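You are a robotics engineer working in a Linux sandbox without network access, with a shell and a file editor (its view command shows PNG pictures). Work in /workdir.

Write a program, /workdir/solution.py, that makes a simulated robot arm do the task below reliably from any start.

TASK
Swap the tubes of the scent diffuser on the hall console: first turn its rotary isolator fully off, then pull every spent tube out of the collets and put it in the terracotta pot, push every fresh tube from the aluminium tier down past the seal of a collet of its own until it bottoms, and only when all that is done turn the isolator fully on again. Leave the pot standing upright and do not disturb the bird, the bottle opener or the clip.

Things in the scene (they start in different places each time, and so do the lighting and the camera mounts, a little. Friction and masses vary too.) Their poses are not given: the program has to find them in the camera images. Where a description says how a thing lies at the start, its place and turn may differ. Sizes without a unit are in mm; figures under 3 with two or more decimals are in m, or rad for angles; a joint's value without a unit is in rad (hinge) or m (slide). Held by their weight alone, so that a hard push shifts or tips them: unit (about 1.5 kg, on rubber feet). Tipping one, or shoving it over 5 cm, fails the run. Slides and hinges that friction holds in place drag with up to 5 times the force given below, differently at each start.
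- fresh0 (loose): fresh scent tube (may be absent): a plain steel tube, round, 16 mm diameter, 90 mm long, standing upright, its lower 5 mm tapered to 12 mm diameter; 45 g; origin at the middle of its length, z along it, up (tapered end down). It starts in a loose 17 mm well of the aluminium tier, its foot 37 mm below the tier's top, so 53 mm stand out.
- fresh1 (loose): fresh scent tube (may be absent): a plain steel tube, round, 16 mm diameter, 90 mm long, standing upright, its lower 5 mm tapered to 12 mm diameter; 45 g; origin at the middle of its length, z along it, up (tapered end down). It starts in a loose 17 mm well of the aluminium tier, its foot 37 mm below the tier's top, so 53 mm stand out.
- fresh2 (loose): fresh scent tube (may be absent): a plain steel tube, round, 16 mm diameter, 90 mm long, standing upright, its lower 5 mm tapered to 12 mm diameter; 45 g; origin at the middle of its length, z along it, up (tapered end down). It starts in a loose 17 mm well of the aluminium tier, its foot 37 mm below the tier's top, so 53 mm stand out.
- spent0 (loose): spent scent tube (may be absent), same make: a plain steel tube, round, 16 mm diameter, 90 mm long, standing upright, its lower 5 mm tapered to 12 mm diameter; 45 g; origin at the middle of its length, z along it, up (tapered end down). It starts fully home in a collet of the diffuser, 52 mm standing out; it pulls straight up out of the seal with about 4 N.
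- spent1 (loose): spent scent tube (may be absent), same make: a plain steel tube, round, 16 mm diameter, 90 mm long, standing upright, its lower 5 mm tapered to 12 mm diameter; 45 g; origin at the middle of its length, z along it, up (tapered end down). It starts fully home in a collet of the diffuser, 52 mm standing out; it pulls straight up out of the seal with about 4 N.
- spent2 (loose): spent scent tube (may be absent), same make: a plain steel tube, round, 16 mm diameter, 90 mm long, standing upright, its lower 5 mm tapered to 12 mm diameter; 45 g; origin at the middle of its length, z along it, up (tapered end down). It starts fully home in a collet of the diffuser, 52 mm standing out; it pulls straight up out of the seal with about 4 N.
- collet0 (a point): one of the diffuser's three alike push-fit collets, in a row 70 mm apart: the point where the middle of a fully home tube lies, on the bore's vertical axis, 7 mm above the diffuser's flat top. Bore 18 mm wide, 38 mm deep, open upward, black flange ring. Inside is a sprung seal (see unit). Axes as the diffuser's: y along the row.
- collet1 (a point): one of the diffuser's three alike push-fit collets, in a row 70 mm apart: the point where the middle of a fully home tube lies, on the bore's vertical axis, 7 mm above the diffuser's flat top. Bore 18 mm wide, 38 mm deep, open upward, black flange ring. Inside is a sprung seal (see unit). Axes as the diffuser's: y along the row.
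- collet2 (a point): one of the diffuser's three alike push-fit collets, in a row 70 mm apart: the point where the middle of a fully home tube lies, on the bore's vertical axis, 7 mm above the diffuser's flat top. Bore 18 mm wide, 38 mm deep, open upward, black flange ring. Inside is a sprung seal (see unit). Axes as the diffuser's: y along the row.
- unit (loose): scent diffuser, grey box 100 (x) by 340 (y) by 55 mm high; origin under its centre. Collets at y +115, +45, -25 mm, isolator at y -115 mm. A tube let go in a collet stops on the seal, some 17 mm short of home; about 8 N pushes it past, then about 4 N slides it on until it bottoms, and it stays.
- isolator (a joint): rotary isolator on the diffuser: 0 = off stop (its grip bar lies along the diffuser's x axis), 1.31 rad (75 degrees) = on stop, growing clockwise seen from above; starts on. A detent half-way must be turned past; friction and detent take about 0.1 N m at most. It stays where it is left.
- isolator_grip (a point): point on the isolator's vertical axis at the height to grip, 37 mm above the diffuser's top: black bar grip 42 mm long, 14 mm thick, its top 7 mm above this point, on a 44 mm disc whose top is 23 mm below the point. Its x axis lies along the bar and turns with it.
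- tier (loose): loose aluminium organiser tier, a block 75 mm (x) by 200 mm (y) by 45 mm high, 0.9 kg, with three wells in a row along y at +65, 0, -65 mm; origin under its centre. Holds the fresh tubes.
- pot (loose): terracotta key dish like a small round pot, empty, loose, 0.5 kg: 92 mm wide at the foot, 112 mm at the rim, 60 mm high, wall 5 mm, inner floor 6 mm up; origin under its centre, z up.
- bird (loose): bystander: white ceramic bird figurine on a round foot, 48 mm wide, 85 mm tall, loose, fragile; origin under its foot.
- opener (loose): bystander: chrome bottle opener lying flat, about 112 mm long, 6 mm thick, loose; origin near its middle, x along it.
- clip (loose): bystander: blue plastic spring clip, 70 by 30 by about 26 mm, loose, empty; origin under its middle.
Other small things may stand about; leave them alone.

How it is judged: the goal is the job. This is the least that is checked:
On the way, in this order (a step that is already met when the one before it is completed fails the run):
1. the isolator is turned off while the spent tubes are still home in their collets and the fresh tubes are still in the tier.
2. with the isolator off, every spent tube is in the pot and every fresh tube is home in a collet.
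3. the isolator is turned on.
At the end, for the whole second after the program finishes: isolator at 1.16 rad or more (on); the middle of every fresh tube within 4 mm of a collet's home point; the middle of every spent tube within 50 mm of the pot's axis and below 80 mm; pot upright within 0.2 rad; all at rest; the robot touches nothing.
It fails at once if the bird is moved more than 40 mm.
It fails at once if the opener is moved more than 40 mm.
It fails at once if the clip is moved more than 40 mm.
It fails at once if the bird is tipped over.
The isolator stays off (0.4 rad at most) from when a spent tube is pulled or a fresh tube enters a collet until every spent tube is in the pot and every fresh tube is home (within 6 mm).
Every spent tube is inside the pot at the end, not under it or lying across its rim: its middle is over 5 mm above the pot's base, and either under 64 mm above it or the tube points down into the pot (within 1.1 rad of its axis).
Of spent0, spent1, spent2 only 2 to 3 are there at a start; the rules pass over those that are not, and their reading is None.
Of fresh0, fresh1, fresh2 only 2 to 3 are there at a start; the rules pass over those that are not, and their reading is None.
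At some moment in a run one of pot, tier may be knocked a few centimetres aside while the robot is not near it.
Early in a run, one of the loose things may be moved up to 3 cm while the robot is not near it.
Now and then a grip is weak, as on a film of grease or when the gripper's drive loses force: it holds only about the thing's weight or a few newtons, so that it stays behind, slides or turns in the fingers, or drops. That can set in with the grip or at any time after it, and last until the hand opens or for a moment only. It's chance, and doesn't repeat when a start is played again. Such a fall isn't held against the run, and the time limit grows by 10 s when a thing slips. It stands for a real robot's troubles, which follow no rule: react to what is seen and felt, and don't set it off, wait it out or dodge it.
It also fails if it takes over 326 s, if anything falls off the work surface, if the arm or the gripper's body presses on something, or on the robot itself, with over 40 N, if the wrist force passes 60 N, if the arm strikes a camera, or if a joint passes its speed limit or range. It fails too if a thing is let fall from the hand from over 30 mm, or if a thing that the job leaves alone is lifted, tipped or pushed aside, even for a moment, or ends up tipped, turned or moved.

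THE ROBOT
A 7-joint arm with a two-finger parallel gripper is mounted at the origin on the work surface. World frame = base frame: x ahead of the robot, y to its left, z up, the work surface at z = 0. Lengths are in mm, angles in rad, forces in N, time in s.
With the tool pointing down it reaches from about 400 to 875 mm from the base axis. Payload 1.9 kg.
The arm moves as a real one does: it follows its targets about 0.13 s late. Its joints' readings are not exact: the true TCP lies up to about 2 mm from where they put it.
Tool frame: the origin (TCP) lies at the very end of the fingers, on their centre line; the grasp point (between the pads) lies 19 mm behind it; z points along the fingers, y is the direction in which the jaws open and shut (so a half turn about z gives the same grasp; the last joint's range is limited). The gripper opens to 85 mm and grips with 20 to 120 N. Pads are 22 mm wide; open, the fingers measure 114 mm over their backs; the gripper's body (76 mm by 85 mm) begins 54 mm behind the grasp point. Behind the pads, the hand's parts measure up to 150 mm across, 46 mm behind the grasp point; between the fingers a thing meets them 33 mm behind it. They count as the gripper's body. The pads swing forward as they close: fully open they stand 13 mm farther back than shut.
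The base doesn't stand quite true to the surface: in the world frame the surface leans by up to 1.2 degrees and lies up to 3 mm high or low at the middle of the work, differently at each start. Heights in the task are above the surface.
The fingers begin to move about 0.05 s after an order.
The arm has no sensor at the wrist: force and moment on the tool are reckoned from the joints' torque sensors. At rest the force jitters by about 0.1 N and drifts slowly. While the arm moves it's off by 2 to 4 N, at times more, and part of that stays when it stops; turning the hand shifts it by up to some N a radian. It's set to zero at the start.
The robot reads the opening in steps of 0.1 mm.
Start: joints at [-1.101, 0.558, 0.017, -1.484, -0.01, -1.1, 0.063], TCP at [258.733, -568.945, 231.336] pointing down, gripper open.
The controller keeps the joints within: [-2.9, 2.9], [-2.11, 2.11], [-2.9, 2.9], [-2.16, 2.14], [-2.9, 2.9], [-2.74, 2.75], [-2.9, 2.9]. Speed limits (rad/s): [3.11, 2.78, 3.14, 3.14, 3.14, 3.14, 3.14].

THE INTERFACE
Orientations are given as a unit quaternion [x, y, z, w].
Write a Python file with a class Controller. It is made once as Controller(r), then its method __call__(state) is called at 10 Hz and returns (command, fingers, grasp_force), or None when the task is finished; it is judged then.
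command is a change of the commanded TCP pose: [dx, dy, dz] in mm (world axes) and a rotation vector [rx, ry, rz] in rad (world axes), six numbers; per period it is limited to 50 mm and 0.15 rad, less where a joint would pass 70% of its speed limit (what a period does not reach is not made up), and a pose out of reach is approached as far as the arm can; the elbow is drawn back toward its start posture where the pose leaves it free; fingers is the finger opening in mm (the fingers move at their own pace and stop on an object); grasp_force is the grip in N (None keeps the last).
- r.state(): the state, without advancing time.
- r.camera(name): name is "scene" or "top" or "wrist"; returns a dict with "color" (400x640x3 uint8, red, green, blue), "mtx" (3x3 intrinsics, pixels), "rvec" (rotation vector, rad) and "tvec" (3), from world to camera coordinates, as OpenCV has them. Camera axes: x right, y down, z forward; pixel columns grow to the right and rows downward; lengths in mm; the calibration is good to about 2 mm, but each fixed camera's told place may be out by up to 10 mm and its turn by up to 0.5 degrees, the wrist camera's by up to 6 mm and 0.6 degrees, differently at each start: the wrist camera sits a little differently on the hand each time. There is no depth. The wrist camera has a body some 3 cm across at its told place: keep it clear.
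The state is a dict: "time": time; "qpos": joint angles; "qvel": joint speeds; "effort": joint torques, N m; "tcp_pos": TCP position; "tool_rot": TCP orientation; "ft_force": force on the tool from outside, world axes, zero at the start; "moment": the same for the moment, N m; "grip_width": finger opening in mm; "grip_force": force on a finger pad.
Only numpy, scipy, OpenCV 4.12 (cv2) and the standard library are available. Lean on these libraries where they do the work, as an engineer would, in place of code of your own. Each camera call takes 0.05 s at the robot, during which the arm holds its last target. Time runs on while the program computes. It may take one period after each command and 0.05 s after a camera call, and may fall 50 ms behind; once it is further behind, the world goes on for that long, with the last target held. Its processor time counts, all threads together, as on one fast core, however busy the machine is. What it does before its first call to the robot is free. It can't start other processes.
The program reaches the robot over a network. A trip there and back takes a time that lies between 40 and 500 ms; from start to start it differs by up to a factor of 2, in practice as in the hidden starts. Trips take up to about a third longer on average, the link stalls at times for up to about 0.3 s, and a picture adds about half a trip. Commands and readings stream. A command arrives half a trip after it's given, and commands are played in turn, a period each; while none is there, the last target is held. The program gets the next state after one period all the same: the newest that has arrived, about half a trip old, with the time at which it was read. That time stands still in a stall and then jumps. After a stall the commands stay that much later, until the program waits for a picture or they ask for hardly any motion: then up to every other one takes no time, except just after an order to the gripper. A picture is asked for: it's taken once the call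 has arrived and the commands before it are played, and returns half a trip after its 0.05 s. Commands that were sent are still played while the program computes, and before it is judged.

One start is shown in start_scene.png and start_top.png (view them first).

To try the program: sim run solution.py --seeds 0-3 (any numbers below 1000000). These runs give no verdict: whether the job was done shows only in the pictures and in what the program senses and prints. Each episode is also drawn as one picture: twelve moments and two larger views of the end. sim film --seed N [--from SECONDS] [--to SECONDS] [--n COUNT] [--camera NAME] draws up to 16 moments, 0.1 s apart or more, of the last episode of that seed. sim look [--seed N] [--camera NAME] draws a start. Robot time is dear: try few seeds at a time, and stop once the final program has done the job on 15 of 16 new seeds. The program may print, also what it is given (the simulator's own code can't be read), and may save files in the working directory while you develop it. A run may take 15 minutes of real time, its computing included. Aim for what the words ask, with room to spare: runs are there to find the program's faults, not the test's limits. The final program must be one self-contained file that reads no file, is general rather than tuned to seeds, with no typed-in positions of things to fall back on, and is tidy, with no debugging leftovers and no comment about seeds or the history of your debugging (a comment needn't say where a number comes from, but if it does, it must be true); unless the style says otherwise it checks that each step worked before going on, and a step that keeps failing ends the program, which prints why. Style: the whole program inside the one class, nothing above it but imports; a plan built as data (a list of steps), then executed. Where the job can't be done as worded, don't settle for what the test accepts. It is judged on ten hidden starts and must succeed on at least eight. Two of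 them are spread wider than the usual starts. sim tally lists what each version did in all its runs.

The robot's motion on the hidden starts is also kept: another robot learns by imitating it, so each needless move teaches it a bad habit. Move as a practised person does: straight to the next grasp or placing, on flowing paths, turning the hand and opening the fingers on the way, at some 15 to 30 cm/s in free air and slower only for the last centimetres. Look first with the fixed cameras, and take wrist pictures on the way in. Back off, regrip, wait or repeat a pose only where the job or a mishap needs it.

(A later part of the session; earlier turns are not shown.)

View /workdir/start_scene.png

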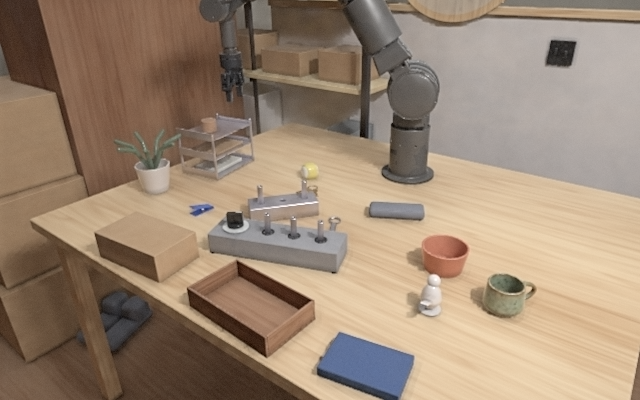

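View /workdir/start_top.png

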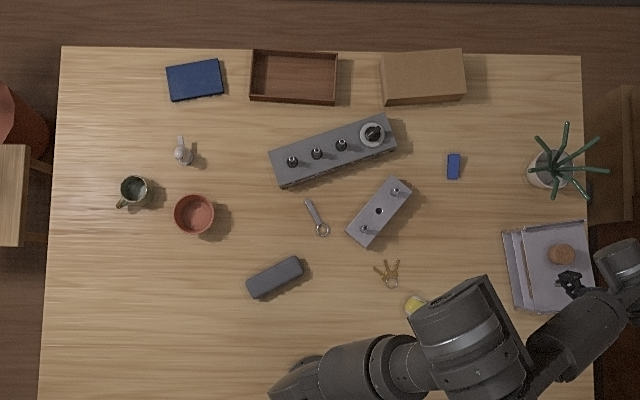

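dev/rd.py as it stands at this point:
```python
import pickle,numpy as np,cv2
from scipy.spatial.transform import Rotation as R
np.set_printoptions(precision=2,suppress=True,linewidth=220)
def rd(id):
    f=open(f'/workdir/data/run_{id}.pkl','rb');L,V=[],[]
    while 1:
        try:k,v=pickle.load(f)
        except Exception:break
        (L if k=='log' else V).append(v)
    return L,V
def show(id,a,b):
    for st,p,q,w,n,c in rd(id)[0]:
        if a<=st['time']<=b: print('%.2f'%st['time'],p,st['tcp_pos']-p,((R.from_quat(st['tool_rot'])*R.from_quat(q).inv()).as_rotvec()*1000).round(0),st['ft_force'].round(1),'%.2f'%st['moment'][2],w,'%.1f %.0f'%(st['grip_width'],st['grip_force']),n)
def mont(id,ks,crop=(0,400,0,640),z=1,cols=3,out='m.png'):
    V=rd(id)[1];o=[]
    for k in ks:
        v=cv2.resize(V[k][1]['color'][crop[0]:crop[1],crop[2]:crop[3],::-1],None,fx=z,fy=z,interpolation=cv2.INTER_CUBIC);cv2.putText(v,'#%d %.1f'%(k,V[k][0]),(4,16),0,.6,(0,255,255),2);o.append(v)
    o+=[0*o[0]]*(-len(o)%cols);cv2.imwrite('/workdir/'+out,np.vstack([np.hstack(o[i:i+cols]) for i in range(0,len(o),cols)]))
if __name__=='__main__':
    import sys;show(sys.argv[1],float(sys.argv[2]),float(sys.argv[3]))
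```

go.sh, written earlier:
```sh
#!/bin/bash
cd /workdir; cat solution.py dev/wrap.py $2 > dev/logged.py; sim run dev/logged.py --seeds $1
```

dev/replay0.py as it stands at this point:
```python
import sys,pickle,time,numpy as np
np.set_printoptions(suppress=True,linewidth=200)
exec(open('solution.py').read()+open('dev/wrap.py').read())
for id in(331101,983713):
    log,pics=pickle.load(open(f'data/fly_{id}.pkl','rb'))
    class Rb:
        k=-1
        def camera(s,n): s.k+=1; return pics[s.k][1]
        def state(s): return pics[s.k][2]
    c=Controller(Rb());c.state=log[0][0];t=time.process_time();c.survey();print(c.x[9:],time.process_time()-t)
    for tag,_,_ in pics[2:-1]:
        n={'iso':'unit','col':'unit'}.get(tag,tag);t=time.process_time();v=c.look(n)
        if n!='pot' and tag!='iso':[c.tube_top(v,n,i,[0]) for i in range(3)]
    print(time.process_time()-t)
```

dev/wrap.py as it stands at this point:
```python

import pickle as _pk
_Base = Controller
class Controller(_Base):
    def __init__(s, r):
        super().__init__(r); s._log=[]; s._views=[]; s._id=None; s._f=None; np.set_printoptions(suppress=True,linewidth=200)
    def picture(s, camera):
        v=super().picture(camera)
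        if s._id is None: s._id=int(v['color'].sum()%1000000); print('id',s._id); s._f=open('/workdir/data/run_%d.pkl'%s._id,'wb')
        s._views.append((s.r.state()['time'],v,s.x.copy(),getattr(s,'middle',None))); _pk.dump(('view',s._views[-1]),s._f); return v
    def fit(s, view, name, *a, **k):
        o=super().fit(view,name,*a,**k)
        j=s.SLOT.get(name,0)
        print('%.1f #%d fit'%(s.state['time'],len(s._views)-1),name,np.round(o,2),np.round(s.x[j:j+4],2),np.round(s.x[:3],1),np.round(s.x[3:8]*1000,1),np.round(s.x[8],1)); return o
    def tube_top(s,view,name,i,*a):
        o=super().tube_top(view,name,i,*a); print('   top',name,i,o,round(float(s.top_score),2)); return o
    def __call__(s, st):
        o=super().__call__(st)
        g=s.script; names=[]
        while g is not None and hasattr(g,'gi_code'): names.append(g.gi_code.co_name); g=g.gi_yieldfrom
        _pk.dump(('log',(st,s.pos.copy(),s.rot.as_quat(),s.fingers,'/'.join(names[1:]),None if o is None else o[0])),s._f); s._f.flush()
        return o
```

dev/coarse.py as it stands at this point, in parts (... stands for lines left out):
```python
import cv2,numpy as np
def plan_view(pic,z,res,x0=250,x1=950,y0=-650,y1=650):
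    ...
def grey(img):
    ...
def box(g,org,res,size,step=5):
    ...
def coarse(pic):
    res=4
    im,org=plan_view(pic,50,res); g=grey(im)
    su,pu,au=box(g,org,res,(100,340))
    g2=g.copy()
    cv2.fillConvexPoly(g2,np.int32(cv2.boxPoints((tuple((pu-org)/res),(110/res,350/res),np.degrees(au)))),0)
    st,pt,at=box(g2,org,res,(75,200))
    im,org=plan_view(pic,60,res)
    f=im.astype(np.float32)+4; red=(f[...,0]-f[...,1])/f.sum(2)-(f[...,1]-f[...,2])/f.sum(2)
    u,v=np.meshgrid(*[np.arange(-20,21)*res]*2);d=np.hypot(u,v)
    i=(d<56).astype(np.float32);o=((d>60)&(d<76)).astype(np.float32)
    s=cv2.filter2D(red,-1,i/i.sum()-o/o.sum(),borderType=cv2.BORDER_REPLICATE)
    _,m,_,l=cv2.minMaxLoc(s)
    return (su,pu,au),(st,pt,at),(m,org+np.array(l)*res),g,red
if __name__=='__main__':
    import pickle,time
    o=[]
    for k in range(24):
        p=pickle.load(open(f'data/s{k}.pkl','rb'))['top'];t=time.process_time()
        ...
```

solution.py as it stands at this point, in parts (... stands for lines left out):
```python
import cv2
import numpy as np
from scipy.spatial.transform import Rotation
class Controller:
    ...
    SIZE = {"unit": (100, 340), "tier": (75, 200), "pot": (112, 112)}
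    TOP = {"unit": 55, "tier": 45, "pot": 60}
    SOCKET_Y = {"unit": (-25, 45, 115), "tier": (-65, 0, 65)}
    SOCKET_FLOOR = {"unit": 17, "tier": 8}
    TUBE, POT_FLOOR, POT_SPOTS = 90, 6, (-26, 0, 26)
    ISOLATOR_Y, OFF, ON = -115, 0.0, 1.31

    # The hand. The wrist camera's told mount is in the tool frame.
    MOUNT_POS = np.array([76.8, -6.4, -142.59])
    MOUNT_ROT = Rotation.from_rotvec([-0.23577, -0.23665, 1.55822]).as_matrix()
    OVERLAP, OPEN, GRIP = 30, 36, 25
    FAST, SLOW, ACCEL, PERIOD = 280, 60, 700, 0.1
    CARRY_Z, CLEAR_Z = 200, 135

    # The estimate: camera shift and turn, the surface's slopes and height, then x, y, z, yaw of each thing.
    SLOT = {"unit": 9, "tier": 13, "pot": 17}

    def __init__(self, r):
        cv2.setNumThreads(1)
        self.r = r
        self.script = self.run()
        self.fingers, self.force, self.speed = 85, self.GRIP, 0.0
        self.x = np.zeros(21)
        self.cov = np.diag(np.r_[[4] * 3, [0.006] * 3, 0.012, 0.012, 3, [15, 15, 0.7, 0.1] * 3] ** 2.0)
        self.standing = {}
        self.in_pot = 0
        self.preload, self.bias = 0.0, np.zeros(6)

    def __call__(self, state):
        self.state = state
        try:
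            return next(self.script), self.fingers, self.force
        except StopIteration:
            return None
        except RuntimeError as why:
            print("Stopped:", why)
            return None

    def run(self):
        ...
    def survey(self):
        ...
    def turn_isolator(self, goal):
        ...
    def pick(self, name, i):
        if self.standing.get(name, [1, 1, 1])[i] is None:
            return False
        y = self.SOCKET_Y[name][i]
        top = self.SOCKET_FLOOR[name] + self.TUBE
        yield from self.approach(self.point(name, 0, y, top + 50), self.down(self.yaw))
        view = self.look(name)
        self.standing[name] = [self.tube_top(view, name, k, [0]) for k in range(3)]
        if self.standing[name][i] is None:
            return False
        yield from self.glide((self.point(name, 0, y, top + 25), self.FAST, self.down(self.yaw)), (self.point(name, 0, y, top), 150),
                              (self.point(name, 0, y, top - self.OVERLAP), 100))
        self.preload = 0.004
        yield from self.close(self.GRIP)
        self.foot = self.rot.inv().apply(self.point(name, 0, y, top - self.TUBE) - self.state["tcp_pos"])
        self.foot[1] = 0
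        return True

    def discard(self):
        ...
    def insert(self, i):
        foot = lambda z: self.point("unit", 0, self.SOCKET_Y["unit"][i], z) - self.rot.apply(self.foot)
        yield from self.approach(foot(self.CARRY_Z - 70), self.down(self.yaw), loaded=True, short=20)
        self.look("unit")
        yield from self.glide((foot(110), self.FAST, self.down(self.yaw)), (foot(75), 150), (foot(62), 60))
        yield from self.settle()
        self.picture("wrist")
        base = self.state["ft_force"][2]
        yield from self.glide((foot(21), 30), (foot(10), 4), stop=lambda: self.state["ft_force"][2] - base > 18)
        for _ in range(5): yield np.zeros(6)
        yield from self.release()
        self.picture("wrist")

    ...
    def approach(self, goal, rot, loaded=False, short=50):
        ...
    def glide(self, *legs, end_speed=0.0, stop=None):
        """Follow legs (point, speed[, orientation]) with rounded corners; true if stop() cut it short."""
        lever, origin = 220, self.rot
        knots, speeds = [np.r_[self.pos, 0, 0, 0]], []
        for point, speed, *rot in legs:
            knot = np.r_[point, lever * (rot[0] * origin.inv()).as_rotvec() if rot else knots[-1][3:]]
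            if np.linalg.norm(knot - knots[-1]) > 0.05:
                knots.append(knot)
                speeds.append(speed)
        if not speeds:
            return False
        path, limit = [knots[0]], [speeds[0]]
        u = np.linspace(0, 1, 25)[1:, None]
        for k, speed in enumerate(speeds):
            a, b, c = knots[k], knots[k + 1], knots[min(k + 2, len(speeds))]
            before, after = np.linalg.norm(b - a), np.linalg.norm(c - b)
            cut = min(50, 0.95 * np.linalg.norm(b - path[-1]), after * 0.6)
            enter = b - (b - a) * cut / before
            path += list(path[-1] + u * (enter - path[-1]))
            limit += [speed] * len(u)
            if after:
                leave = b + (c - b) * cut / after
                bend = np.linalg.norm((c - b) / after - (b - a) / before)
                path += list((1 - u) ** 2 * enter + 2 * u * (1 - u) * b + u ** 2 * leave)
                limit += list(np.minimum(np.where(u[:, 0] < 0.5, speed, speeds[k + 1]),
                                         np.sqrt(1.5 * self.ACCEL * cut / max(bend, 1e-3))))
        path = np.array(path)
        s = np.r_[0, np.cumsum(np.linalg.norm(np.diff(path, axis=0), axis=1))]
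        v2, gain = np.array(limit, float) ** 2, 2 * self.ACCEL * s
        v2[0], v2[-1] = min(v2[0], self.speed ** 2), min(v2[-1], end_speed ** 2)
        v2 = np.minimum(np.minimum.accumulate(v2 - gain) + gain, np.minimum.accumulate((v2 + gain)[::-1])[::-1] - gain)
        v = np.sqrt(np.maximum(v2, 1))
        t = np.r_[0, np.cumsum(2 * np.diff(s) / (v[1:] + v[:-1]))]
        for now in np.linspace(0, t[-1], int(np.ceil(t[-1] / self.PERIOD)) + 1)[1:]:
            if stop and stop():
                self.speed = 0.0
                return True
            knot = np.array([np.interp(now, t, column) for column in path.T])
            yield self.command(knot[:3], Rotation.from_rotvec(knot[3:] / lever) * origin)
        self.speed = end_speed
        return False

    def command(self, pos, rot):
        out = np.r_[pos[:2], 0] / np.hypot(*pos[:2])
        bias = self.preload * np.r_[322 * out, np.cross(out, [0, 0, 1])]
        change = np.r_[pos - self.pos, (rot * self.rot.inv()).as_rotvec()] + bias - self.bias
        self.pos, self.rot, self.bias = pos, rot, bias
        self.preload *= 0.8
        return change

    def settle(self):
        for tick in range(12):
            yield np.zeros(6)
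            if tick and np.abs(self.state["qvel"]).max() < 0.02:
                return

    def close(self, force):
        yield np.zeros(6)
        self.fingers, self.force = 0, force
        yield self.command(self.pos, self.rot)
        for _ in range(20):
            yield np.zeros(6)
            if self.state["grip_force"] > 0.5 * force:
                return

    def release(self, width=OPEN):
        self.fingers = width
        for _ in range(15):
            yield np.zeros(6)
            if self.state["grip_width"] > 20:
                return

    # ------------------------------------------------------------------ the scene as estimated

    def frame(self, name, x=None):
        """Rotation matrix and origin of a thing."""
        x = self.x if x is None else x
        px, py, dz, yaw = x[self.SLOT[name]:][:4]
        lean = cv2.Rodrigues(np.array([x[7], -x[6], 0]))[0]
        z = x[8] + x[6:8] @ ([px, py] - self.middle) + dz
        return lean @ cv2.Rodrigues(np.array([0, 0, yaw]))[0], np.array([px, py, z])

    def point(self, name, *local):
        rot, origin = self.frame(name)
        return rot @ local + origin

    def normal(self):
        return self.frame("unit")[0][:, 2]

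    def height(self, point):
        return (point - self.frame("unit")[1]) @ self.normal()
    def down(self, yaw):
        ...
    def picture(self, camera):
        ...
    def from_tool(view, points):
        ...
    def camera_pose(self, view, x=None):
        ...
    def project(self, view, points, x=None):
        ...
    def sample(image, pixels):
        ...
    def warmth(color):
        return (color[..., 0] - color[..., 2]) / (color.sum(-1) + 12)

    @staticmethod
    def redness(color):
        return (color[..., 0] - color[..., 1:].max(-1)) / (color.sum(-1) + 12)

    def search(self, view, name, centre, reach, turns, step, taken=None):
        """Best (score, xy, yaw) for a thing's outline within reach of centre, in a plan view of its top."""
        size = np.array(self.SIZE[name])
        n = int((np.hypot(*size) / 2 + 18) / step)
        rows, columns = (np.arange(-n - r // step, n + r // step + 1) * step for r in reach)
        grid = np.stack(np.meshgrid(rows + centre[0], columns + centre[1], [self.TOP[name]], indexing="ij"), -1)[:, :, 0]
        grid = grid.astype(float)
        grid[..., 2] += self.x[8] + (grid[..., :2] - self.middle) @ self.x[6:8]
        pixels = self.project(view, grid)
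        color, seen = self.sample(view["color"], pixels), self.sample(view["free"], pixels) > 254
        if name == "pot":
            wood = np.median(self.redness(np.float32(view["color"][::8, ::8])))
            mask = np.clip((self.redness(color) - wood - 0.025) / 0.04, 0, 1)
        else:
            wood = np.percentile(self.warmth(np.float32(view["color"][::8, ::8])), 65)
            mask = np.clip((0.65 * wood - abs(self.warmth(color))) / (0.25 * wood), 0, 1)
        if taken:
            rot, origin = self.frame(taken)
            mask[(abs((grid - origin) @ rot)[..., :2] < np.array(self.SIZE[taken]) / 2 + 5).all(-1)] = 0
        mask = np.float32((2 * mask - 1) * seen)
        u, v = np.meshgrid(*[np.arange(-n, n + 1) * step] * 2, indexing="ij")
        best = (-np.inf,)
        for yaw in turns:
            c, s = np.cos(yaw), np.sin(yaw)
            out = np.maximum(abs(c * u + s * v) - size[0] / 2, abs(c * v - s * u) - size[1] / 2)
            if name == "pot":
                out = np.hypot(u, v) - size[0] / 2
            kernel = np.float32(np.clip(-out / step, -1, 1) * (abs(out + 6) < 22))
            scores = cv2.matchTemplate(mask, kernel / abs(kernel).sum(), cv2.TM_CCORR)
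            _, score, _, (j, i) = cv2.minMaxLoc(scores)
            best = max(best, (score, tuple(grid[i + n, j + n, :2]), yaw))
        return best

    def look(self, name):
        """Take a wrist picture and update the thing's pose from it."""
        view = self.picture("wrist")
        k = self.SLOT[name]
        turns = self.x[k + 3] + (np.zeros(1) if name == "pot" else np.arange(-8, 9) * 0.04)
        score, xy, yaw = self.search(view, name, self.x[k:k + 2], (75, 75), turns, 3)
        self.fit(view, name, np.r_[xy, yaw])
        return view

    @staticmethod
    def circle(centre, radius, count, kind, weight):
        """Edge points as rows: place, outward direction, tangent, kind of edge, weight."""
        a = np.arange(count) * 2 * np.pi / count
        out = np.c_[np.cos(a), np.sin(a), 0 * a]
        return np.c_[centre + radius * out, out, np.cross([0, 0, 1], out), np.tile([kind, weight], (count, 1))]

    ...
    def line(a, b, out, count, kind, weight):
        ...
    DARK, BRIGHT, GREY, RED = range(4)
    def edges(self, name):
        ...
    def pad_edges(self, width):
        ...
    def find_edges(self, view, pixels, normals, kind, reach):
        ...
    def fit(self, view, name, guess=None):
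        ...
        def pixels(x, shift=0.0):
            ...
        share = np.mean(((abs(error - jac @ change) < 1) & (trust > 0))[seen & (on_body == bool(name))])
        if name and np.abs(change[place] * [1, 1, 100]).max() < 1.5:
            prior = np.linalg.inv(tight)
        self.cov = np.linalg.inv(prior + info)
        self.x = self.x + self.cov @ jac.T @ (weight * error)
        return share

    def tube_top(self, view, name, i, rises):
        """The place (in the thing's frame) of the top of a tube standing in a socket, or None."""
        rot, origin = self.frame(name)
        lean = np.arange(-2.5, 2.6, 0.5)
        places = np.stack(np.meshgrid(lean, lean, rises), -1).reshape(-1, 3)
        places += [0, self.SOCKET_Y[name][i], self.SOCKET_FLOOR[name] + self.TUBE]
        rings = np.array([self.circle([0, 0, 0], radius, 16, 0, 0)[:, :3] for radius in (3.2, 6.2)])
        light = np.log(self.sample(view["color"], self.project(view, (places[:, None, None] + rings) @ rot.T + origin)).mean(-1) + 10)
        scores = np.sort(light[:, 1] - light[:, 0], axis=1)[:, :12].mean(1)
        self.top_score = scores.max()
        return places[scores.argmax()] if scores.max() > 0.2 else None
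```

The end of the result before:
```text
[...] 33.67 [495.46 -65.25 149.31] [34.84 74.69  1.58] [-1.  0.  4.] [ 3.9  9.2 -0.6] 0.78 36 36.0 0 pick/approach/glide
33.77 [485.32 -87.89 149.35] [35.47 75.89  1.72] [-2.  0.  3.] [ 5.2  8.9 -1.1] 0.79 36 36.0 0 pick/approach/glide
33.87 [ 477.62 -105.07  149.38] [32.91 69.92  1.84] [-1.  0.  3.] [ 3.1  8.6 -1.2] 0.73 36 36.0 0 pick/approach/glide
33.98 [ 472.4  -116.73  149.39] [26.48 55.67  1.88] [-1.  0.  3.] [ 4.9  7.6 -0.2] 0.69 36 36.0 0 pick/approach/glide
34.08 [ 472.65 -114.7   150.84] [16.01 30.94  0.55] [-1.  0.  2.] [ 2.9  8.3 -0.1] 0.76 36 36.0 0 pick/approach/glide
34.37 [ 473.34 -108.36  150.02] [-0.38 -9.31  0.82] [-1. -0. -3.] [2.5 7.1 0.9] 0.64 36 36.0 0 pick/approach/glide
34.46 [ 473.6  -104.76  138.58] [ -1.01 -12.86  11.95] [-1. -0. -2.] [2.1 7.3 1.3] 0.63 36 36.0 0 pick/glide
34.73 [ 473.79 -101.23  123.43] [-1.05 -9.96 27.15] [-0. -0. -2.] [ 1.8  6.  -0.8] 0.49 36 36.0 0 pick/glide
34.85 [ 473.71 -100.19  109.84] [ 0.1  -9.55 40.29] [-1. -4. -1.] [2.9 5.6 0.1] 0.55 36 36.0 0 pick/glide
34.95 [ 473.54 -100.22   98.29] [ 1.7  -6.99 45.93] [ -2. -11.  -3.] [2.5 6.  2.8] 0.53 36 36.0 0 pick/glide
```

```bash
cd /workdir; python3 - <<'E'
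s=open('solution.py').read()
s=s.replace("        self.preload, self.bias = 0.0, np.zeros(6)\n","        self.heading, self.nudge, self.bias = np.zeros(7), np.zeros(7), np.zeros(6)\n")
a=s.index("        out = np.r_[pos[:2], 0]");b=s.index("    def settle")
s=s[:a]+'''        change = np.r_[pos - self.pos, (rot * self.rot.inv()).as_rotvec()]
        jac = self.jacobian(self.state["qpos"])
        rate = np.linalg.pinv(jac) @ change
        heading = np.clip(self.heading + rate / 0.0005, -1, 1)
        self.nudge = self.FADE * self.nudge + self.STICTION * (heading - self.heading)
        bias = jac @ self.nudge
        change += bias - self.bias
        self.pos, self.rot, self.heading, self.bias = pos, rot, heading, bias
        return change

    def hold(self):
        return self.command(self.pos, self.rot)

    def jacobian(self, q):
        rot, pos, axes, places = np.eye(3), np.zeros(3), [], []
        for angle, axis, link in zip(q, self.AXES, self.LINKS):
            axes.append(rot @ axis)
            places.append(pos)
            rot = rot @ cv2.Rodrigues(angle * axis)[0]
            pos = pos + rot @ link
        return np.c_[np.cross(axes, pos - np.array(places)), axes].T

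'''+s[b:]
s=s.replace("        self.preload = 0.004\n","").replace("        yield self.command(self.pos, self.rot)\n        for","        for").replace("yield np.zeros(6)","yield self.hold()")
s=s.replace("    # The estimate:",'''    AXES = np.array([[0, 0, 1], [0, 1, 0], [0, 0, 1], [0, -1, 0], [0, 0, 1], [0, -1, 0], [0, 0, 1]], float)
    LINKS = np.array([[0, 45, 301.4], [0, 45, 0], [0, 0, 509.8], [0, -69.8, 0], [0, 0, 395.7], [0, -54, 0], [0, 0, 322.4]])
    STICTION, FADE = np.array([0, 0.003, 0, 0.004, 0, 0, 0]), 0.5

    # The estimate:''')
open('solution.py','w').write(s)
E
cat > dev/t_track.py <<'E'
_B2=Controller
class Controller(_B2):
    def run(s):
        s.survey()
        p=np.array([450,-300,190.]); yield from s.glide((p+[0,0,40],280,s.down(0)),(p,100))
        for d2,d4,f in ((0,0,.5),(3,4,.5),(1.5,4,.5),(3,2,.5),(2,3,.65)):
            s.STICTION=np.array([0,d2,0,d4,0,0,0])/1000;s.FADE=f
            for q in(p-[0,0,45],p):
                yield from s.glide((q,90))
                for i in range(4): yield s.hold()
E
cat > dev/trk.py <<'E'
import sys;sys.path.insert(0,'dev')
from rd import *
L=rd(sys.argv[1])[0];last=None;row=[]
for st,p,q,w,n,c in L:
    if st['time']<2.5: continue
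    if 'glide' in n and last!='glide': print(np.array(row).T.round(1));row=[]
    last='glide' if 'glide' in n else ''
    row.append([(st['tcp_pos']-p)[:2]@p[:2]/np.hypot(*p[:2]),st['tcp_pos'][2]-145])
print(np.array(row).T.round(1))
E
dev/go.sh 3 dev/t_track.py | tee out.txt; python3 dev/trk.py $(grep -oP 'id \K\d+' out.txt)
```

```text
seed 3: ran (15.05 s)
  peaks (forces smoothed over 0.04 s; joint_speed as a share of its limit): {'wrist_N': 0.9, 'joint_speed': 0.11}
  printed:
    id 968702
    0.0 #1 fit None 1.0 [-0.78 -0.06  2.9   0.  ] [-0.8 -0.1  2.9] [0.3 2.3 3.3 0.  0. ] 0.0
seed 3 drawn, picture: /workdir/pics/film_31_3.png
1 run
[]
[[ 0.5  0.1  0.2  1.   1.   0.6  0.3  0.2 -0.  -0.3 -0.6]
 [58.1 49.7 45.2 42.6 36.3 27.9 20.  11.2  4.7  0.5 -0.2]]
[[-1.2 -2.  -2.8 -2.9 -2.4 -1.2 -0.3  0.1  0.4  0.6  0.3]
 [-0.1 -0.2 -0.6  0.3  5.4 14.8 25.  34.  41.3 45.1 45.8]]
[[ 0.3  0.4  0.2 -0.2  1.9  1.   0.7  0.5  0.1 -0.1 -0. ]
 [46.2 46.6 46.6 42.7 35.9 27.6 20.1 11.5  4.4  0.5  0.1]]
[[-0.2 -0.5 -0.7 -0.7 -0.2  0.1  0.2  0.3  0.4  0.6  0.3]
 [ 0.1  0.2  0.3  1.4  8.6 16.7 26.1 34.3 40.9 45.2 45.8]]
[[ 0.2  0.3  0.2  0.3  1.5  0.5  0.3  0.6  0.4 -0.1 -0.3]
 [45.9 46.2 46.3 44.6 43.2 29.2 24.7 17.9 10.5  3.4  0.1]]
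[[-0.  -0.1 -0.2 -0.3 -1.4 -0.9 -0.1  0.1  0.1  0.4  0.5]
 [-0.1 -0.   0.   0.1  2.1  9.8 19.3 28.2 36.2 42.2 45.4]]
[[ 0.3  0.2  0.3  0.1  1.3  3.5  1.8  1.1  0.7  0.2 -0.1]
 [45.7 45.8 45.9 45.7 42.8 36.2 26.4 17.8  9.7  3.1  0.5]]
[[ 0.1  0.2  0.2  0.1 -1.3 -3.1 -1.4 -0.6 -0.3  0.1  0.3]
 [ 0.1  0.1  0.2  0.2  3.1  9.2 19.2 27.9 35.3 42.5 45.2]]
[[ 0.1  0.   0.1  0.1  1.7  2.   0.7  0.3  0.2 -0.1 -0.2]
 [45.5 45.6 45.7 45.7 43.2 35.3 25.7 17.2 10.6  3.   0.4]]
[[ 0.2  0.2  0.2  0.1 -1.1 -1.5 -0.1  0.3  0.3  0.5  0.5  0.2]
 [ 0.1  0.1  0.1  0.1  2.1 10.3 19.9 27.9 35.8 42.8 45.5 45.6]]
```

```bash
cd /workdir; python3 -c "
import sys;sys.path.insert(0,'dev')
from rd import *
mont(983713,[3,5,6,8,9,10,11,12,13,14,15,20],(80,360,170,490),2,3)"
```

View /workdir/m.png

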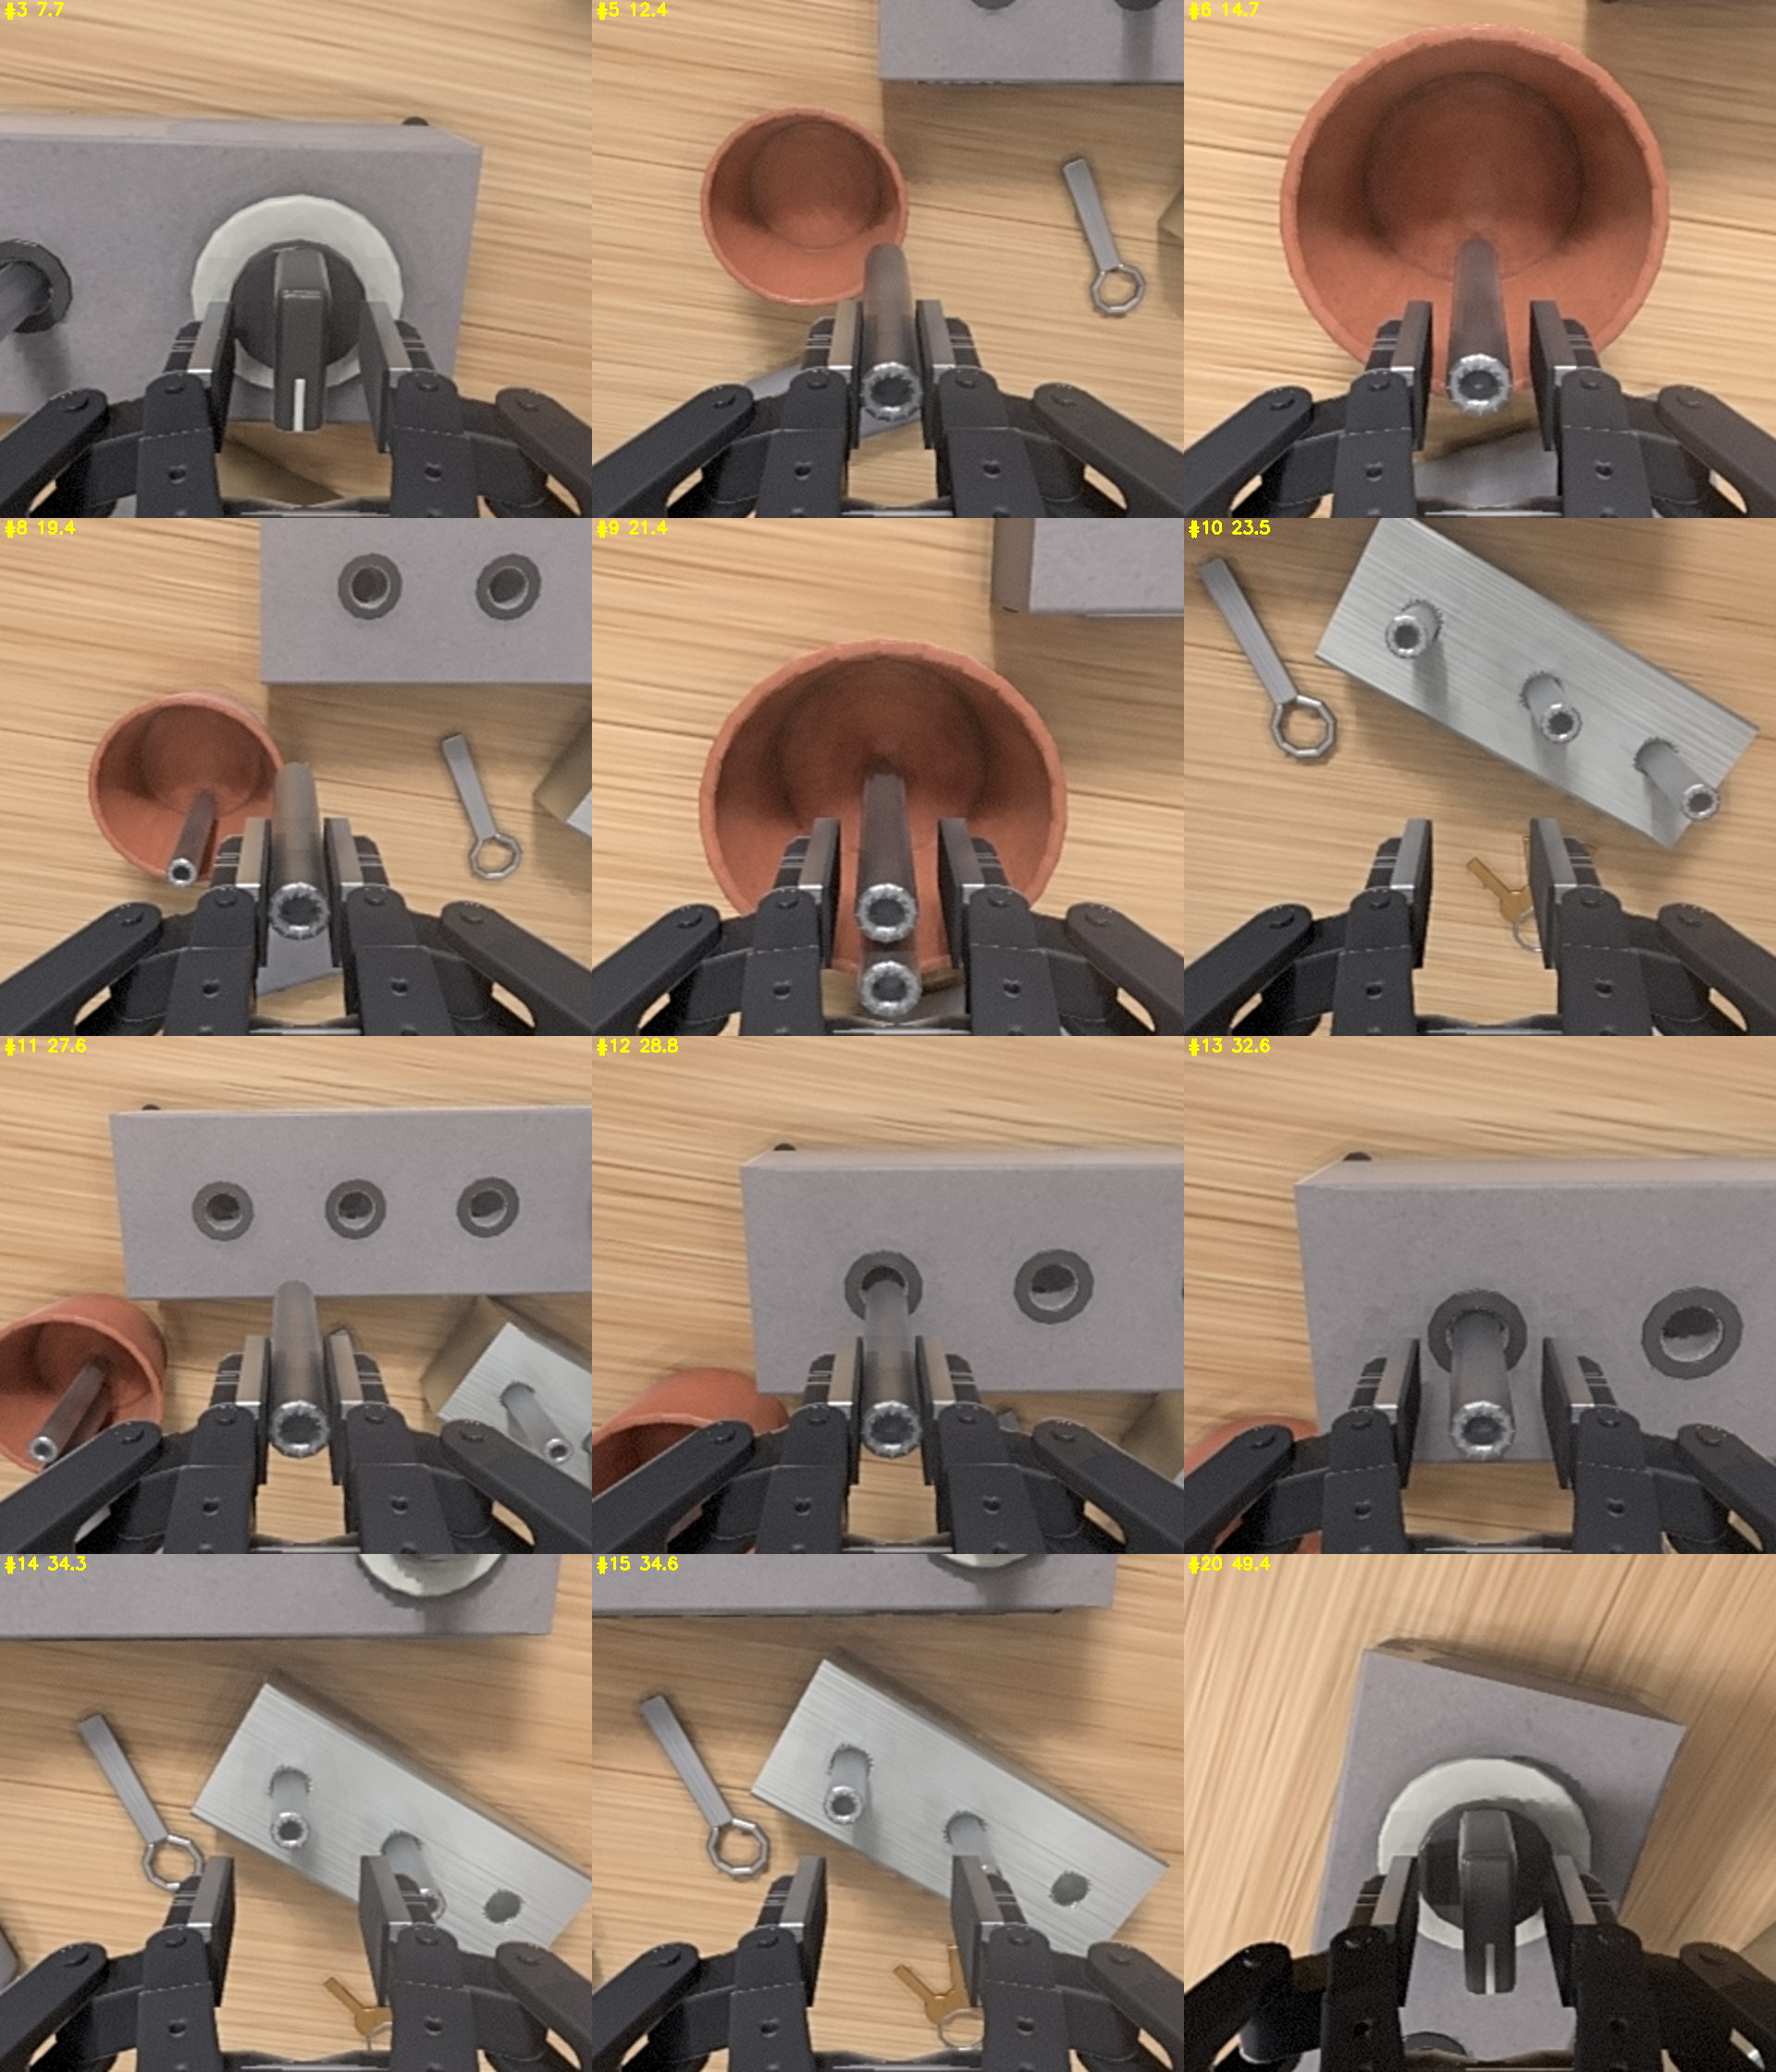

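```bash
cd /workdir; python3 - <<'E'
s=open('solution.py').read()
s=s.replace("0.003, 0, 0.004, 0","0.003, 0, 0.0045, 0")
a=s.index("    def __init__");b=s.index("    def glide")
s=s[:a]+'''    class Mishap(Exception):
        """A step did not work and may be tried again."""

    def __init__(self, r):
        cv2.setNumThreads(1)
        self.r = r
        self.fingers, self.force, self.speed = 85, self.GRIP, 0.0
        self.heading, self.nudge, self.bias = np.zeros(7), np.zeros(7), np.zeros(6)
        self.x, self.middle = np.zeros(21), np.zeros(2)
        self.cov = np.diag(np.r_[[4] * 3, [0.006] * 3, 0.012, 0.012, 3, [15, 15, 0.7, 0.1] * 3] ** 2.0)
        self.sockets = {"unit": ["unseen"] * 3, "tier": ["unseen"] * 3}
        self.foot = None    # the held tube's lower end in the tool frame
        self.lost = None    # where the hand was when it lost a tube
        self.in_pot = 0
        self.tries = 0
        self.plan = [
            ("find the things", self.survey),
            ("turn the isolator off", self.turn_isolator, self.OFF),
            *[("put a spent tube in the pot", self.move_tube, "unit", self.put_in_pot)] * 3,
            *[("fit a fresh tube", self.move_tube, "tier", self.put_in_collet)] * 3,
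            ("turn the isolator on", self.turn_isolator, self.ON),
            ("take the hand away", self.withdraw),
        ]
        self.script = self.execute()

    def __call__(self, state):
        self.state = state
        command = next(self.script, None)
        return None if command is None else (command, self.fingers, self.force)

    def execute(self):
        for title, step, *args in self.plan:
            for self.tries in range(self.TRIES):
                try:
                    yield from step(*args)
                    break
                except self.Mishap as why:
                    print(f"{self.state['time']:.1f} s, {title}: {why}")
                    self.speed = 0.0
                    yield self.hold()
            else:
                print(f"Stopped: could not {title} in {self.TRIES} tries.")
                return

    # ------------------------------------------------------------------ steps

    def survey(self):
        """Place the things roughly with the top camera, and the wrist camera by the pads that it sees."""
        top = self.picture("top")
        wrist = self.picture("wrist")
        self.pos, self.rot = wrist["tool_pos"], Rotation.from_matrix(wrist["tool_rot"])
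        self.fit(wrist, None)
        for name in self.SIZE:
            turns = [0] if name == "pot" else np.radians(np.arange(-90, 90, 6))
            score, xy, yaw = self.search(top, name, (500, 0), (400, 550), turns, 6, name == "tier")
            if score < 0.5:
                raise self.Mishap(f"the top camera does not show the {name}")
            self.x[self.SLOT[name]:][:4] = *xy, 0, yaw
        self.middle = self.x[9:11].copy()
        self.yaw = self.x[12]
        # The isolator is at the end of the diffuser that shows more contrast.
        disc = np.vstack([self.circle([0, 0, 58], radius, 24)[:, :3] for radius in (18, 24, 30)])
        ends = [self.brightness(top, self.point("unit", disc + [0, s * self.ISOLATOR_Y, 0])).std() for s in (1, -1)]
        self.x[12] += np.pi * (ends[1] > ends[0])
        yield from ()

    def turn_isolator(self, goal):
        def axis(z):
            return self.point("unit", [0, self.ISOLATOR_Y, z])

        def hand(angle):
            return self.down(self.yaw - angle)

        other = self.ON + self.OFF - goal
        if not self.tries:
            self.bar = other
        self.fingers = 44
        view = yield from self.approach("unit", axis(self.CLEAR_Z + 15), hand(self.bar))
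        self.yaw = (self.x[12] - self.yaw + np.pi / 2) % np.pi - np.pi / 2 + self.yaw
        if self.tries:
            self.bar = self.bar_angle(view)
        yield from self.glide((axis(125), self.FAST, hand(self.bar)), (axis(100), 150), (axis(77), 90))
        yield from self.close(30)
        gripped = self.state["grip_width"]
        yield from self.glide((axis(77), 200, hand(goal + 0.02 * np.sign(goal - other))))
        yield from self.wait(2)
        self.bar = self.bar_angle((yield from self.release(self.OPEN)))
        if abs(self.bar - goal) > 0.1:
            raise self.Mishap(f"the isolator stands at {self.bar:.2f} rad (gripped at {gripped:.1f} mm)")

    def move_tube(self, source, put):
        """Move the next tube of source, if it has one left."""
        if self.lost is not None:
            yield from self.retrieve(source)
        elif self.foot is None:
            yield from self.take(source)
        if self.foot is not None:
            yield from put()

    def take(self, name):
        def top(i):
            return self.socket(name, i, self.SOCKET_FLOOR[name] + self.TUBE)

        def nearest(*kinds):
            return min((i for i in range(3) if self.sockets[name][i] in kinds), default=None,
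                       key=lambda i: np.linalg.norm(top(i) - self.pos))

        while (i := nearest("waiting", "unseen")) is not None:
            if name == "tier" and self.sockets[name] == ["unseen"] * 3:
                view = yield from self.approach(name, top(1) + [0, 0, 85], self.down(self.yaw), self.OPEN, short=90)
            else:
                view = yield from self.approach(name, top(i) + [0, 0, 55], self.down(self.yaw), self.OPEN)
            seen = {}
            for k in range(3):
                if self.sockets[name][k] in ("waiting", "unseen") and self.in_view(view, top(k)):
                    seen[k] = self.socket_top(view, name, k)
                    if self.sockets[name][k] == "unseen":
                        self.sockets[name][k] = "empty" if seen[k] is None else "waiting"
            k = nearest("waiting")
            if seen.get(k) is not None:
                self.sockets[name][k], self.source = "empty", k
                yield from self.grasp(seen[k], self.socket(name, k, self.height(seen[k]) - self.TUBE))
                return
            if self.sockets[name][i] != "empty":
                raise self.Mishap(f"the next tube in the {name} cannot be seen")

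    def grasp(self, top, foot):
        """Take hold of a standing tube."""
        def grip(z):
            return (top + foot) / 2 + self.normal() * (self.TUBE / 2 + z)

        yield from self.glide((grip(22), self.FAST, self.down(self.yaw)), (grip(0), 160), (grip(-self.OVERLAP), 110))
        yield from self.close(self.GRIP + 4 * self.tries)
        self.foot = self.rot.inv().apply(foot - self.pos) * [1, 0, 1]

    def put_in_pot(self):
        def foot(z):
            return self.point("pot", [0, 0, z]) + self.rot.apply([self.POT_SPOTS[self.in_pot], 0, 0])

        def tcp(z):
            return foot(z) - self.rot.apply(self.foot)

        view = yield from self.approach("pot", self.point("pot", [0, 0, self.CARRY_Z]), self.down(self.yaw))
        self.measure_slide(view)
        yield from self.glide((tcp(105), self.FAST), (tcp(40), 180), (tcp(self.POT_FLOOR + 1), 80))
        yield from self.wait(2)
        view = yield from self.release(28)
        self.top_near(view, foot(self.POT_FLOOR + self.TUBE), 5, [0])
        self.in_pot += 1

    def put_in_collet(self):
        free = [i for i in range(3) if self.sockets["unit"][i] == "empty"]
        i = min(free, key=lambda i: np.linalg.norm(self.socket("unit", i, 0) - self.point("tier", [0, 0, 0])))

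        def tcp(z):
            return self.socket("unit", i, z) - self.rot.apply(self.foot)

        view = yield from self.approach("unit", self.socket("unit", i, self.CARRY_Z), self.down(self.yaw), short=25)
        self.measure_slide(view)
        yield from self.glide((tcp(112), self.FAST, self.down(self.yaw)), (tcp(80), 130), (tcp(62), 60), end_speed=35)
        yield from self.push_home(i)

    def push_home(self, i):
        def tcp(z):
            return self.socket("unit", i, z) - self.rot.apply(self.foot)

        floor, rest = self.SOCKET_FLOOR["unit"], self.state["ft_force"][2]
        yield from self.glide((tcp(floor + 2), 35), (tcp(floor - 4), 7),
                              stop=lambda: self.state["ft_force"][2] - rest > 16)
        view = yield from self.release(self.OPEN)
        top = self.socket_top(view, "unit", i)
        if top is None or self.height(top) > floor + self.TUBE + 2.5:
            raise self.Mishap("the tube is not home")
        self.sockets["unit"][i] = "home"

    def retrieve(self, source):
        raise self.Mishap("lost")
        yield

    def withdraw(self):
        yield from self.glide((self.pos + [0, 0, 70], self.FAST))
        yield from self.wait(2)

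    # ------------------------------------------------------------------ motion

    def approach(self, name, over, rot, fingers=None, short=50):
        """Rise clear, fly toward over, and locate the thing with a wrist picture taken a little short of it."""
        loaded = self.foot is not None
        up, here = self.normal(), self.height(self.pos)
        level = max(here, self.CARRY_Z if loaded else self.CLEAR_Z + 15)
        gap = rot.inv().apply(self.pos + up * (level - here) - over)
        gap *= min(0.5, short / max(np.linalg.norm(gap), 1))
        gap[0] = min(gap[0], 0)    # from further out the fingers would hide the target
        legs = []
        if here < level - 45:
            legs = [(self.pos + up * (42 if loaded else 33), 100 if loaded else 200)]
        yield from self.glide(*legs, (self.pos + up * (level - here), self.FAST), (over + rot.apply(gap), self.FAST, rot),
                              end_speed=100)
        self.fingers = fingers or self.fingers
        return self.look(name)

'''+s[b:]
s=s.replace('''        for now in np.linspace(0, t[-1], int(np.ceil(t[-1] / self.PERIOD)) + 1)[1:]:
''','''        for now in np.linspace(0, t[-1], int(np.ceil(t[-1] / self.PERIOD)) + 1)[1:]:
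            self.check_grip()
''')
a=s.index("    def settle");b=s.index("    # ------------------------------------------------------------------ the scene")
s=s[:a]+'''    def wait(self, periods):
        for _ in range(periods):
            yield self.hold()

    def close(self, force):
        yield self.hold()
        self.fingers, self.force = 0, force
        for _ in range(15):
            yield self.hold()
            if self.state["grip_width"] < 17:
                return

    def check_grip(self):
        if self.foot is not None and self.state["grip_width"] < 10:
            self.foot, self.lost = None, self.state["tcp_pos"]
            raise self.Mishap("the tube has slipped out of the fingers")

    def release(self, width):
        """Open the fingers; returns a wrist picture of what they let go."""
        self.check_grip()
        self.foot, self.fingers = None, width
        yield from self.wait(2)
        return self.picture("wrist")

'''+s[b:]
s=s.replace('''    def point(self, name, *local):
        rot, origin = self.frame(name)
        return rot @ local + origin
''','''    def point(self, name, local):
        rot, origin = self.frame(name)
        return local @ rot.T + origin

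    def socket(self, name, i, z):
        return self.point(name, [0, self.SOCKET_Y[name][i], z])
''')
s=s.replace("turns, step, taken=None):","turns, step, beside_unit=False):").replace('''        if taken:
            rot, origin = self.frame(taken)
            mask[(abs((grid - origin) @ rot)[..., :2] < np.array(self.SIZE[taken]) / 2 + 5).all(-1)] = 0''','''        if beside_unit:
            rot, origin = self.frame("unit")
            mask[(abs((grid - origin) @ rot)[..., :2] < np.array(self.SIZE["unit"]) / 2 + 5).all(-1)] = 0''')
s=s.replace('''        self.fit(view, name, np.r_[xy, yaw])
        return view''','''        self.score = score
        self.fit(view, name, np.r_[xy, yaw])
        return view''')
s=s.replace("def circle(centre, radius, count, kind, weight)","def circle(centre, radius, count, kind=0, weight=0)")
s=s.replace("    CARRY_Z, CLEAR_Z = 200, 135","    CARRY_Z, CLEAR_Z, TRIES = 200, 135, 5")
a=s.index("    def tube_top")
s=s[:a]+'''    def brightness(self, view, points):
        return np.log(self.sample(view["color"], self.project(view, points)).mean(-1) + 10)

    def in_view(self, view, top):
        """Whether a tube's top at this place would show past the hand."""
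        return self.sample(view["free"], self.project(view, top + self.circle([0, 0, 0], 7, 8)[:, :3])).min() > 254

    def best_top(self, view, places):
        """The place that looks most like a tube's top, a bright rim round a dark bore; None if none does."""
        rings = np.array([self.circle([0, 0, 0], radius, 16)[:, :3] for radius in (3.4, 6.0)])
        light = self.brightness(view, places[:, None, None] + rings)
        scores = np.sort(light[:, 1] - light[:, 0], axis=1)[:, :12].mean(1)
        self.top_score = scores.max()
        good = scores > max(0.85 * scores.max(), 0.2)
        return places[good].mean(0) if good.any() else None

    def top_near(self, view, place, reach, rises):
        around = np.arange(-reach, reach + 0.1, 0.5)
        return self.best_top(view, place + np.stack(np.meshgrid(around, around, rises), -1).reshape(-1, 3))

    def socket_top(self, view, name, i):
        """The top of the tube in a socket; in a collet it may stand anywhere from home to on the seal."""
        home = self.socket(name, i, self.SOCKET_FLOOR[name] + self.TUBE)
        top = self.top_near(view, home, 3, [0])
        return top if top is not None or name == "tier" else self.top_near(view, home, 1, np.arange(2, 24))

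    def measure_slide(self, view):
        """Allow for the held tube having slid along itself."""
        top = self.foot - [0, 0, self.TUBE]
        shifts = np.stack(np.meshgrid([0], np.arange(-1, 1.1, 0.5), np.arange(-20 - self.OVERLAP, 0, 0.5) - top[2]), -1)
        seen = self.best_top(view, self.from_tool(view, top + shifts.reshape(-1, 3)))
        if seen is not None:
            slide = ((seen - view["tool_pos"]) @ view["tool_rot"] - top)[2]
            self.slide = slide
            if abs(slide) > 3:
                self.foot = self.foot + [0, 0, slide]

    def bar_angle(self, view):
        """The isolator's angle, from the white stripe on its bar."""
        angles, offsets = np.arange(-0.2, self.ON + 0.2, 0.015), np.arange(-2.5, 2.6, 0.25)
        a, offset, along, across = np.meshgrid(angles, offsets, np.linspace(-17, -5, 9), [0, -2.2, 2.2], indexing="ij")
        across = across + offset
        local = np.stack([along * np.cos(a) + across * np.sin(a),
                          across * np.cos(a) - along * np.sin(a) + self.ISOLATOR_Y, np.full_like(a, 99)], -1)
        light = self.brightness(view, self.point("unit", local))
        scores = (light[..., 0] - light[..., 1:].max(-1)).mean(-1).max(1)
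        self.top_score = scores.max()
        if scores.max() < 0.25:
            raise self.Mishap("the stripe on the isolator cannot be seen")
        return angles[scores > 0.95 * scores.max()].mean()
'''
open('solution.py','w').write(s)
w=open('dev/wrap.py').read()
a=w.index("    def tube_top");b=w.index("    def __call__")
w=w[:a]+'''    def socket_top(s,view,name,i):
        o=super().socket_top(view,name,i); print('   top',name,i,None if o is None else np.round((o-s.socket(name,i,s.SOCKET_FLOOR[name]+90))@s.frame(name)[0],1),round(float(s.top_score),2)); return o
    def measure_slide(s,view):
        s.slide=np.nan; super().measure_slide(view); print('   slide %.1f %.2f'%(s.slide,s.top_score),np.round(s.foot,1))
    def bar_angle(s,view):
        o=super().bar_angle(view); print('   bar %.3f %.2f'%(o,s.top_score)); return o
'''+w[b:]
w=w.replace("name,np.round(o,2),","name,np.round(o,2),round(getattr(s,'score',0),2),")
open('dev/wrap.py','w').write(w)
E
cat > dev/off1.py <<'E'
import sys;sys.path.insert(0,'dev')
from rd import *
exec(open('solution.py').read()+open('dev/wrap.py').read())
V=rd(983713)[1];c=Controller(None)
def at(k): c.x=V[k][2].copy();c.middle=V[k][3];return V[k][1]
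for k in (3,20): c.bar_angle(at(k))
for k in (5,8,11,12): c.foot=np.array([0,0,60.]);c.measure_slide(at(k))
c.socket_top(at(13),'unit',2);c.socket_top(at(18),'unit',1)
for k in range(24):
    d=pickle.load(open(f'data/s{k}.pkl','rb'))
    class Rb:
        def camera(s,n): return d[n]
        def state(s): return d['state']
    c=_Base(Rb());c.state=d['state'];list(c.survey());print(k,c.x[:3],c.x[9:].round(2))
E
python3 dev/off1.py
```

```text
   bar 0.003 1.07
   bar 1.285 0.93
   slide 0.9 0.70 [ 0.  0. 60.]
   slide 0.6 0.67 [ 0.  0. 60.]
   slide 0.6 0.63 [ 0.  0. 60.]
   slide 0.3 0.64 [ 0.  0. 60.]
   top unit 2 [ 0.9 -0.7  0. ] 0.78
   top unit 1 [-0.9 -0.1 -0. ] 0.73
0 [ 2.68 -1.8   2.19] [ 680.   -138.      0.     -0.21  500.   -264.      0.     -0.42  440.    156.      0.      0.  ]
1 [2.11 4.17 1.37] [ 584.     -6.      0.      0.21  440.   -144.      0.     -0.31  428.    180.      0.      0.  ]
2 [ 4.15 -0.39 -0.31] [ 584.      6.      0.     -0.21  482.   -294.      0.      1.36  428.    138.      0.      0.  ]
3 [-0.77 -0.04  2.91] [ 686.     24.      0.      0.21  482.   -150.      0.     -1.26  356.    324.      0.      0.  ]
4 [-1.17  0.   -4.29] [ 602.     72.      0.     -0.31  392.   -318.      0.      1.47  422.    306.      0.      0.  ]
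5 [-4.06 -0.99 -2.15] [ 686.    -66.      0.     -0.1   404.    270.      0.      0.63  458.   -222.      0.      0.  ]
6 [-0.2  -1.56  4.66] [ 584.    -30.      0.     -0.1   476.    318.      0.      0.84  488.   -282.      0.      0.  ]
7 [-0.26  1.88  1.91] [ 632.    -24.      0.     -0.31  500.   -318.      0.     -0.94  548.    342.      0.      0.  ]
8 [1.12 2.34 1.76] [ 548.    -18.      0.     -0.31  536.    324.      0.      0.73  350.   -312.      0.      0.  ]
9 [-0.07 -1.93  1.7 ] [ 590.     48.      0.      0.21  500.    276.      0.     -1.15  470.   -228.      0.      0.  ]
10 [ 3.28  3.73 -2.4 ] [ 620.    -24.      0.     -0.1   452.   -198.      0.      0.21  440.    240.      0.      0.  ]
11 [ 4.44 -1.09 -1.35] [ 536.   -114.      0.     -0.1   518.    144.      0.      1.47  386.   -324.      0.      0.  ]
12 [-2.27  0.48  4.08] [ 680.     78.      0.     -0.1   560.   -144.      0.      0.42  398.    312.      0.      0.  ]
13 [-0.07 -2.53  2.94] [ 650.    -78.      0.     -0.31  464.   -234.      0.     -0.1   422.    372.      0.      0.  ]
14 [ 2.4  -1.22  1.25] [ 566.     90.      0.      0.1   344.    336.      0.      0.42  518.   -174.      0.      0.  ]
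15 [-1.22  5.26  3.94] [ 578.    -18.      0.     -0.31  380.    312.      0.      0.21  530.   -300.      0.      0.  ]
16 [2.7  1.25 3.44] [ 626.   -126.      0.     -0.21  434.   -240.      0.      0.21  530.    156.      0.      0.  ]
17 [-3.63  1.4   4.07] [ 542.    -84.      0.     -0.52  512.    204.      0.      0.73  332.   -300.      0.      0.  ]
18 [ 2.89 -0.74  4.5 ] [ 656.      6.      0.      0.    476.    294.      0.     -1.57  476.   -252.      0.      0.  ]
19 [1.53 3.12 0.19] [ 542.    -54.      0.     -0.21  554.    258.      0.      0.    446.   -306.      0.      0.  ]
20 [-0.45  0.01  2.55] [ 560.    -6.     0.    -0.1  434.   108.     0.     0.   482.  -294.     0.     0. ]
21 [-2.16  0.18  1.95] [ 566.   -18.     0.     0.1  530.   324.     0.    -0.1  428.  -120.     0.     0. ]
22 [ 2.03 -0.3  -1.47] [ 656.    -36.      0.      0.    470.    294.      0.     -0.94  362.   -300.      0.      0.  ]
23 [ 0.84 -0.29  5.31] [ 584.    -18.      0.      0.21  458.   -330.      0.      0.52  476.    246.      0.      0.  ]
```

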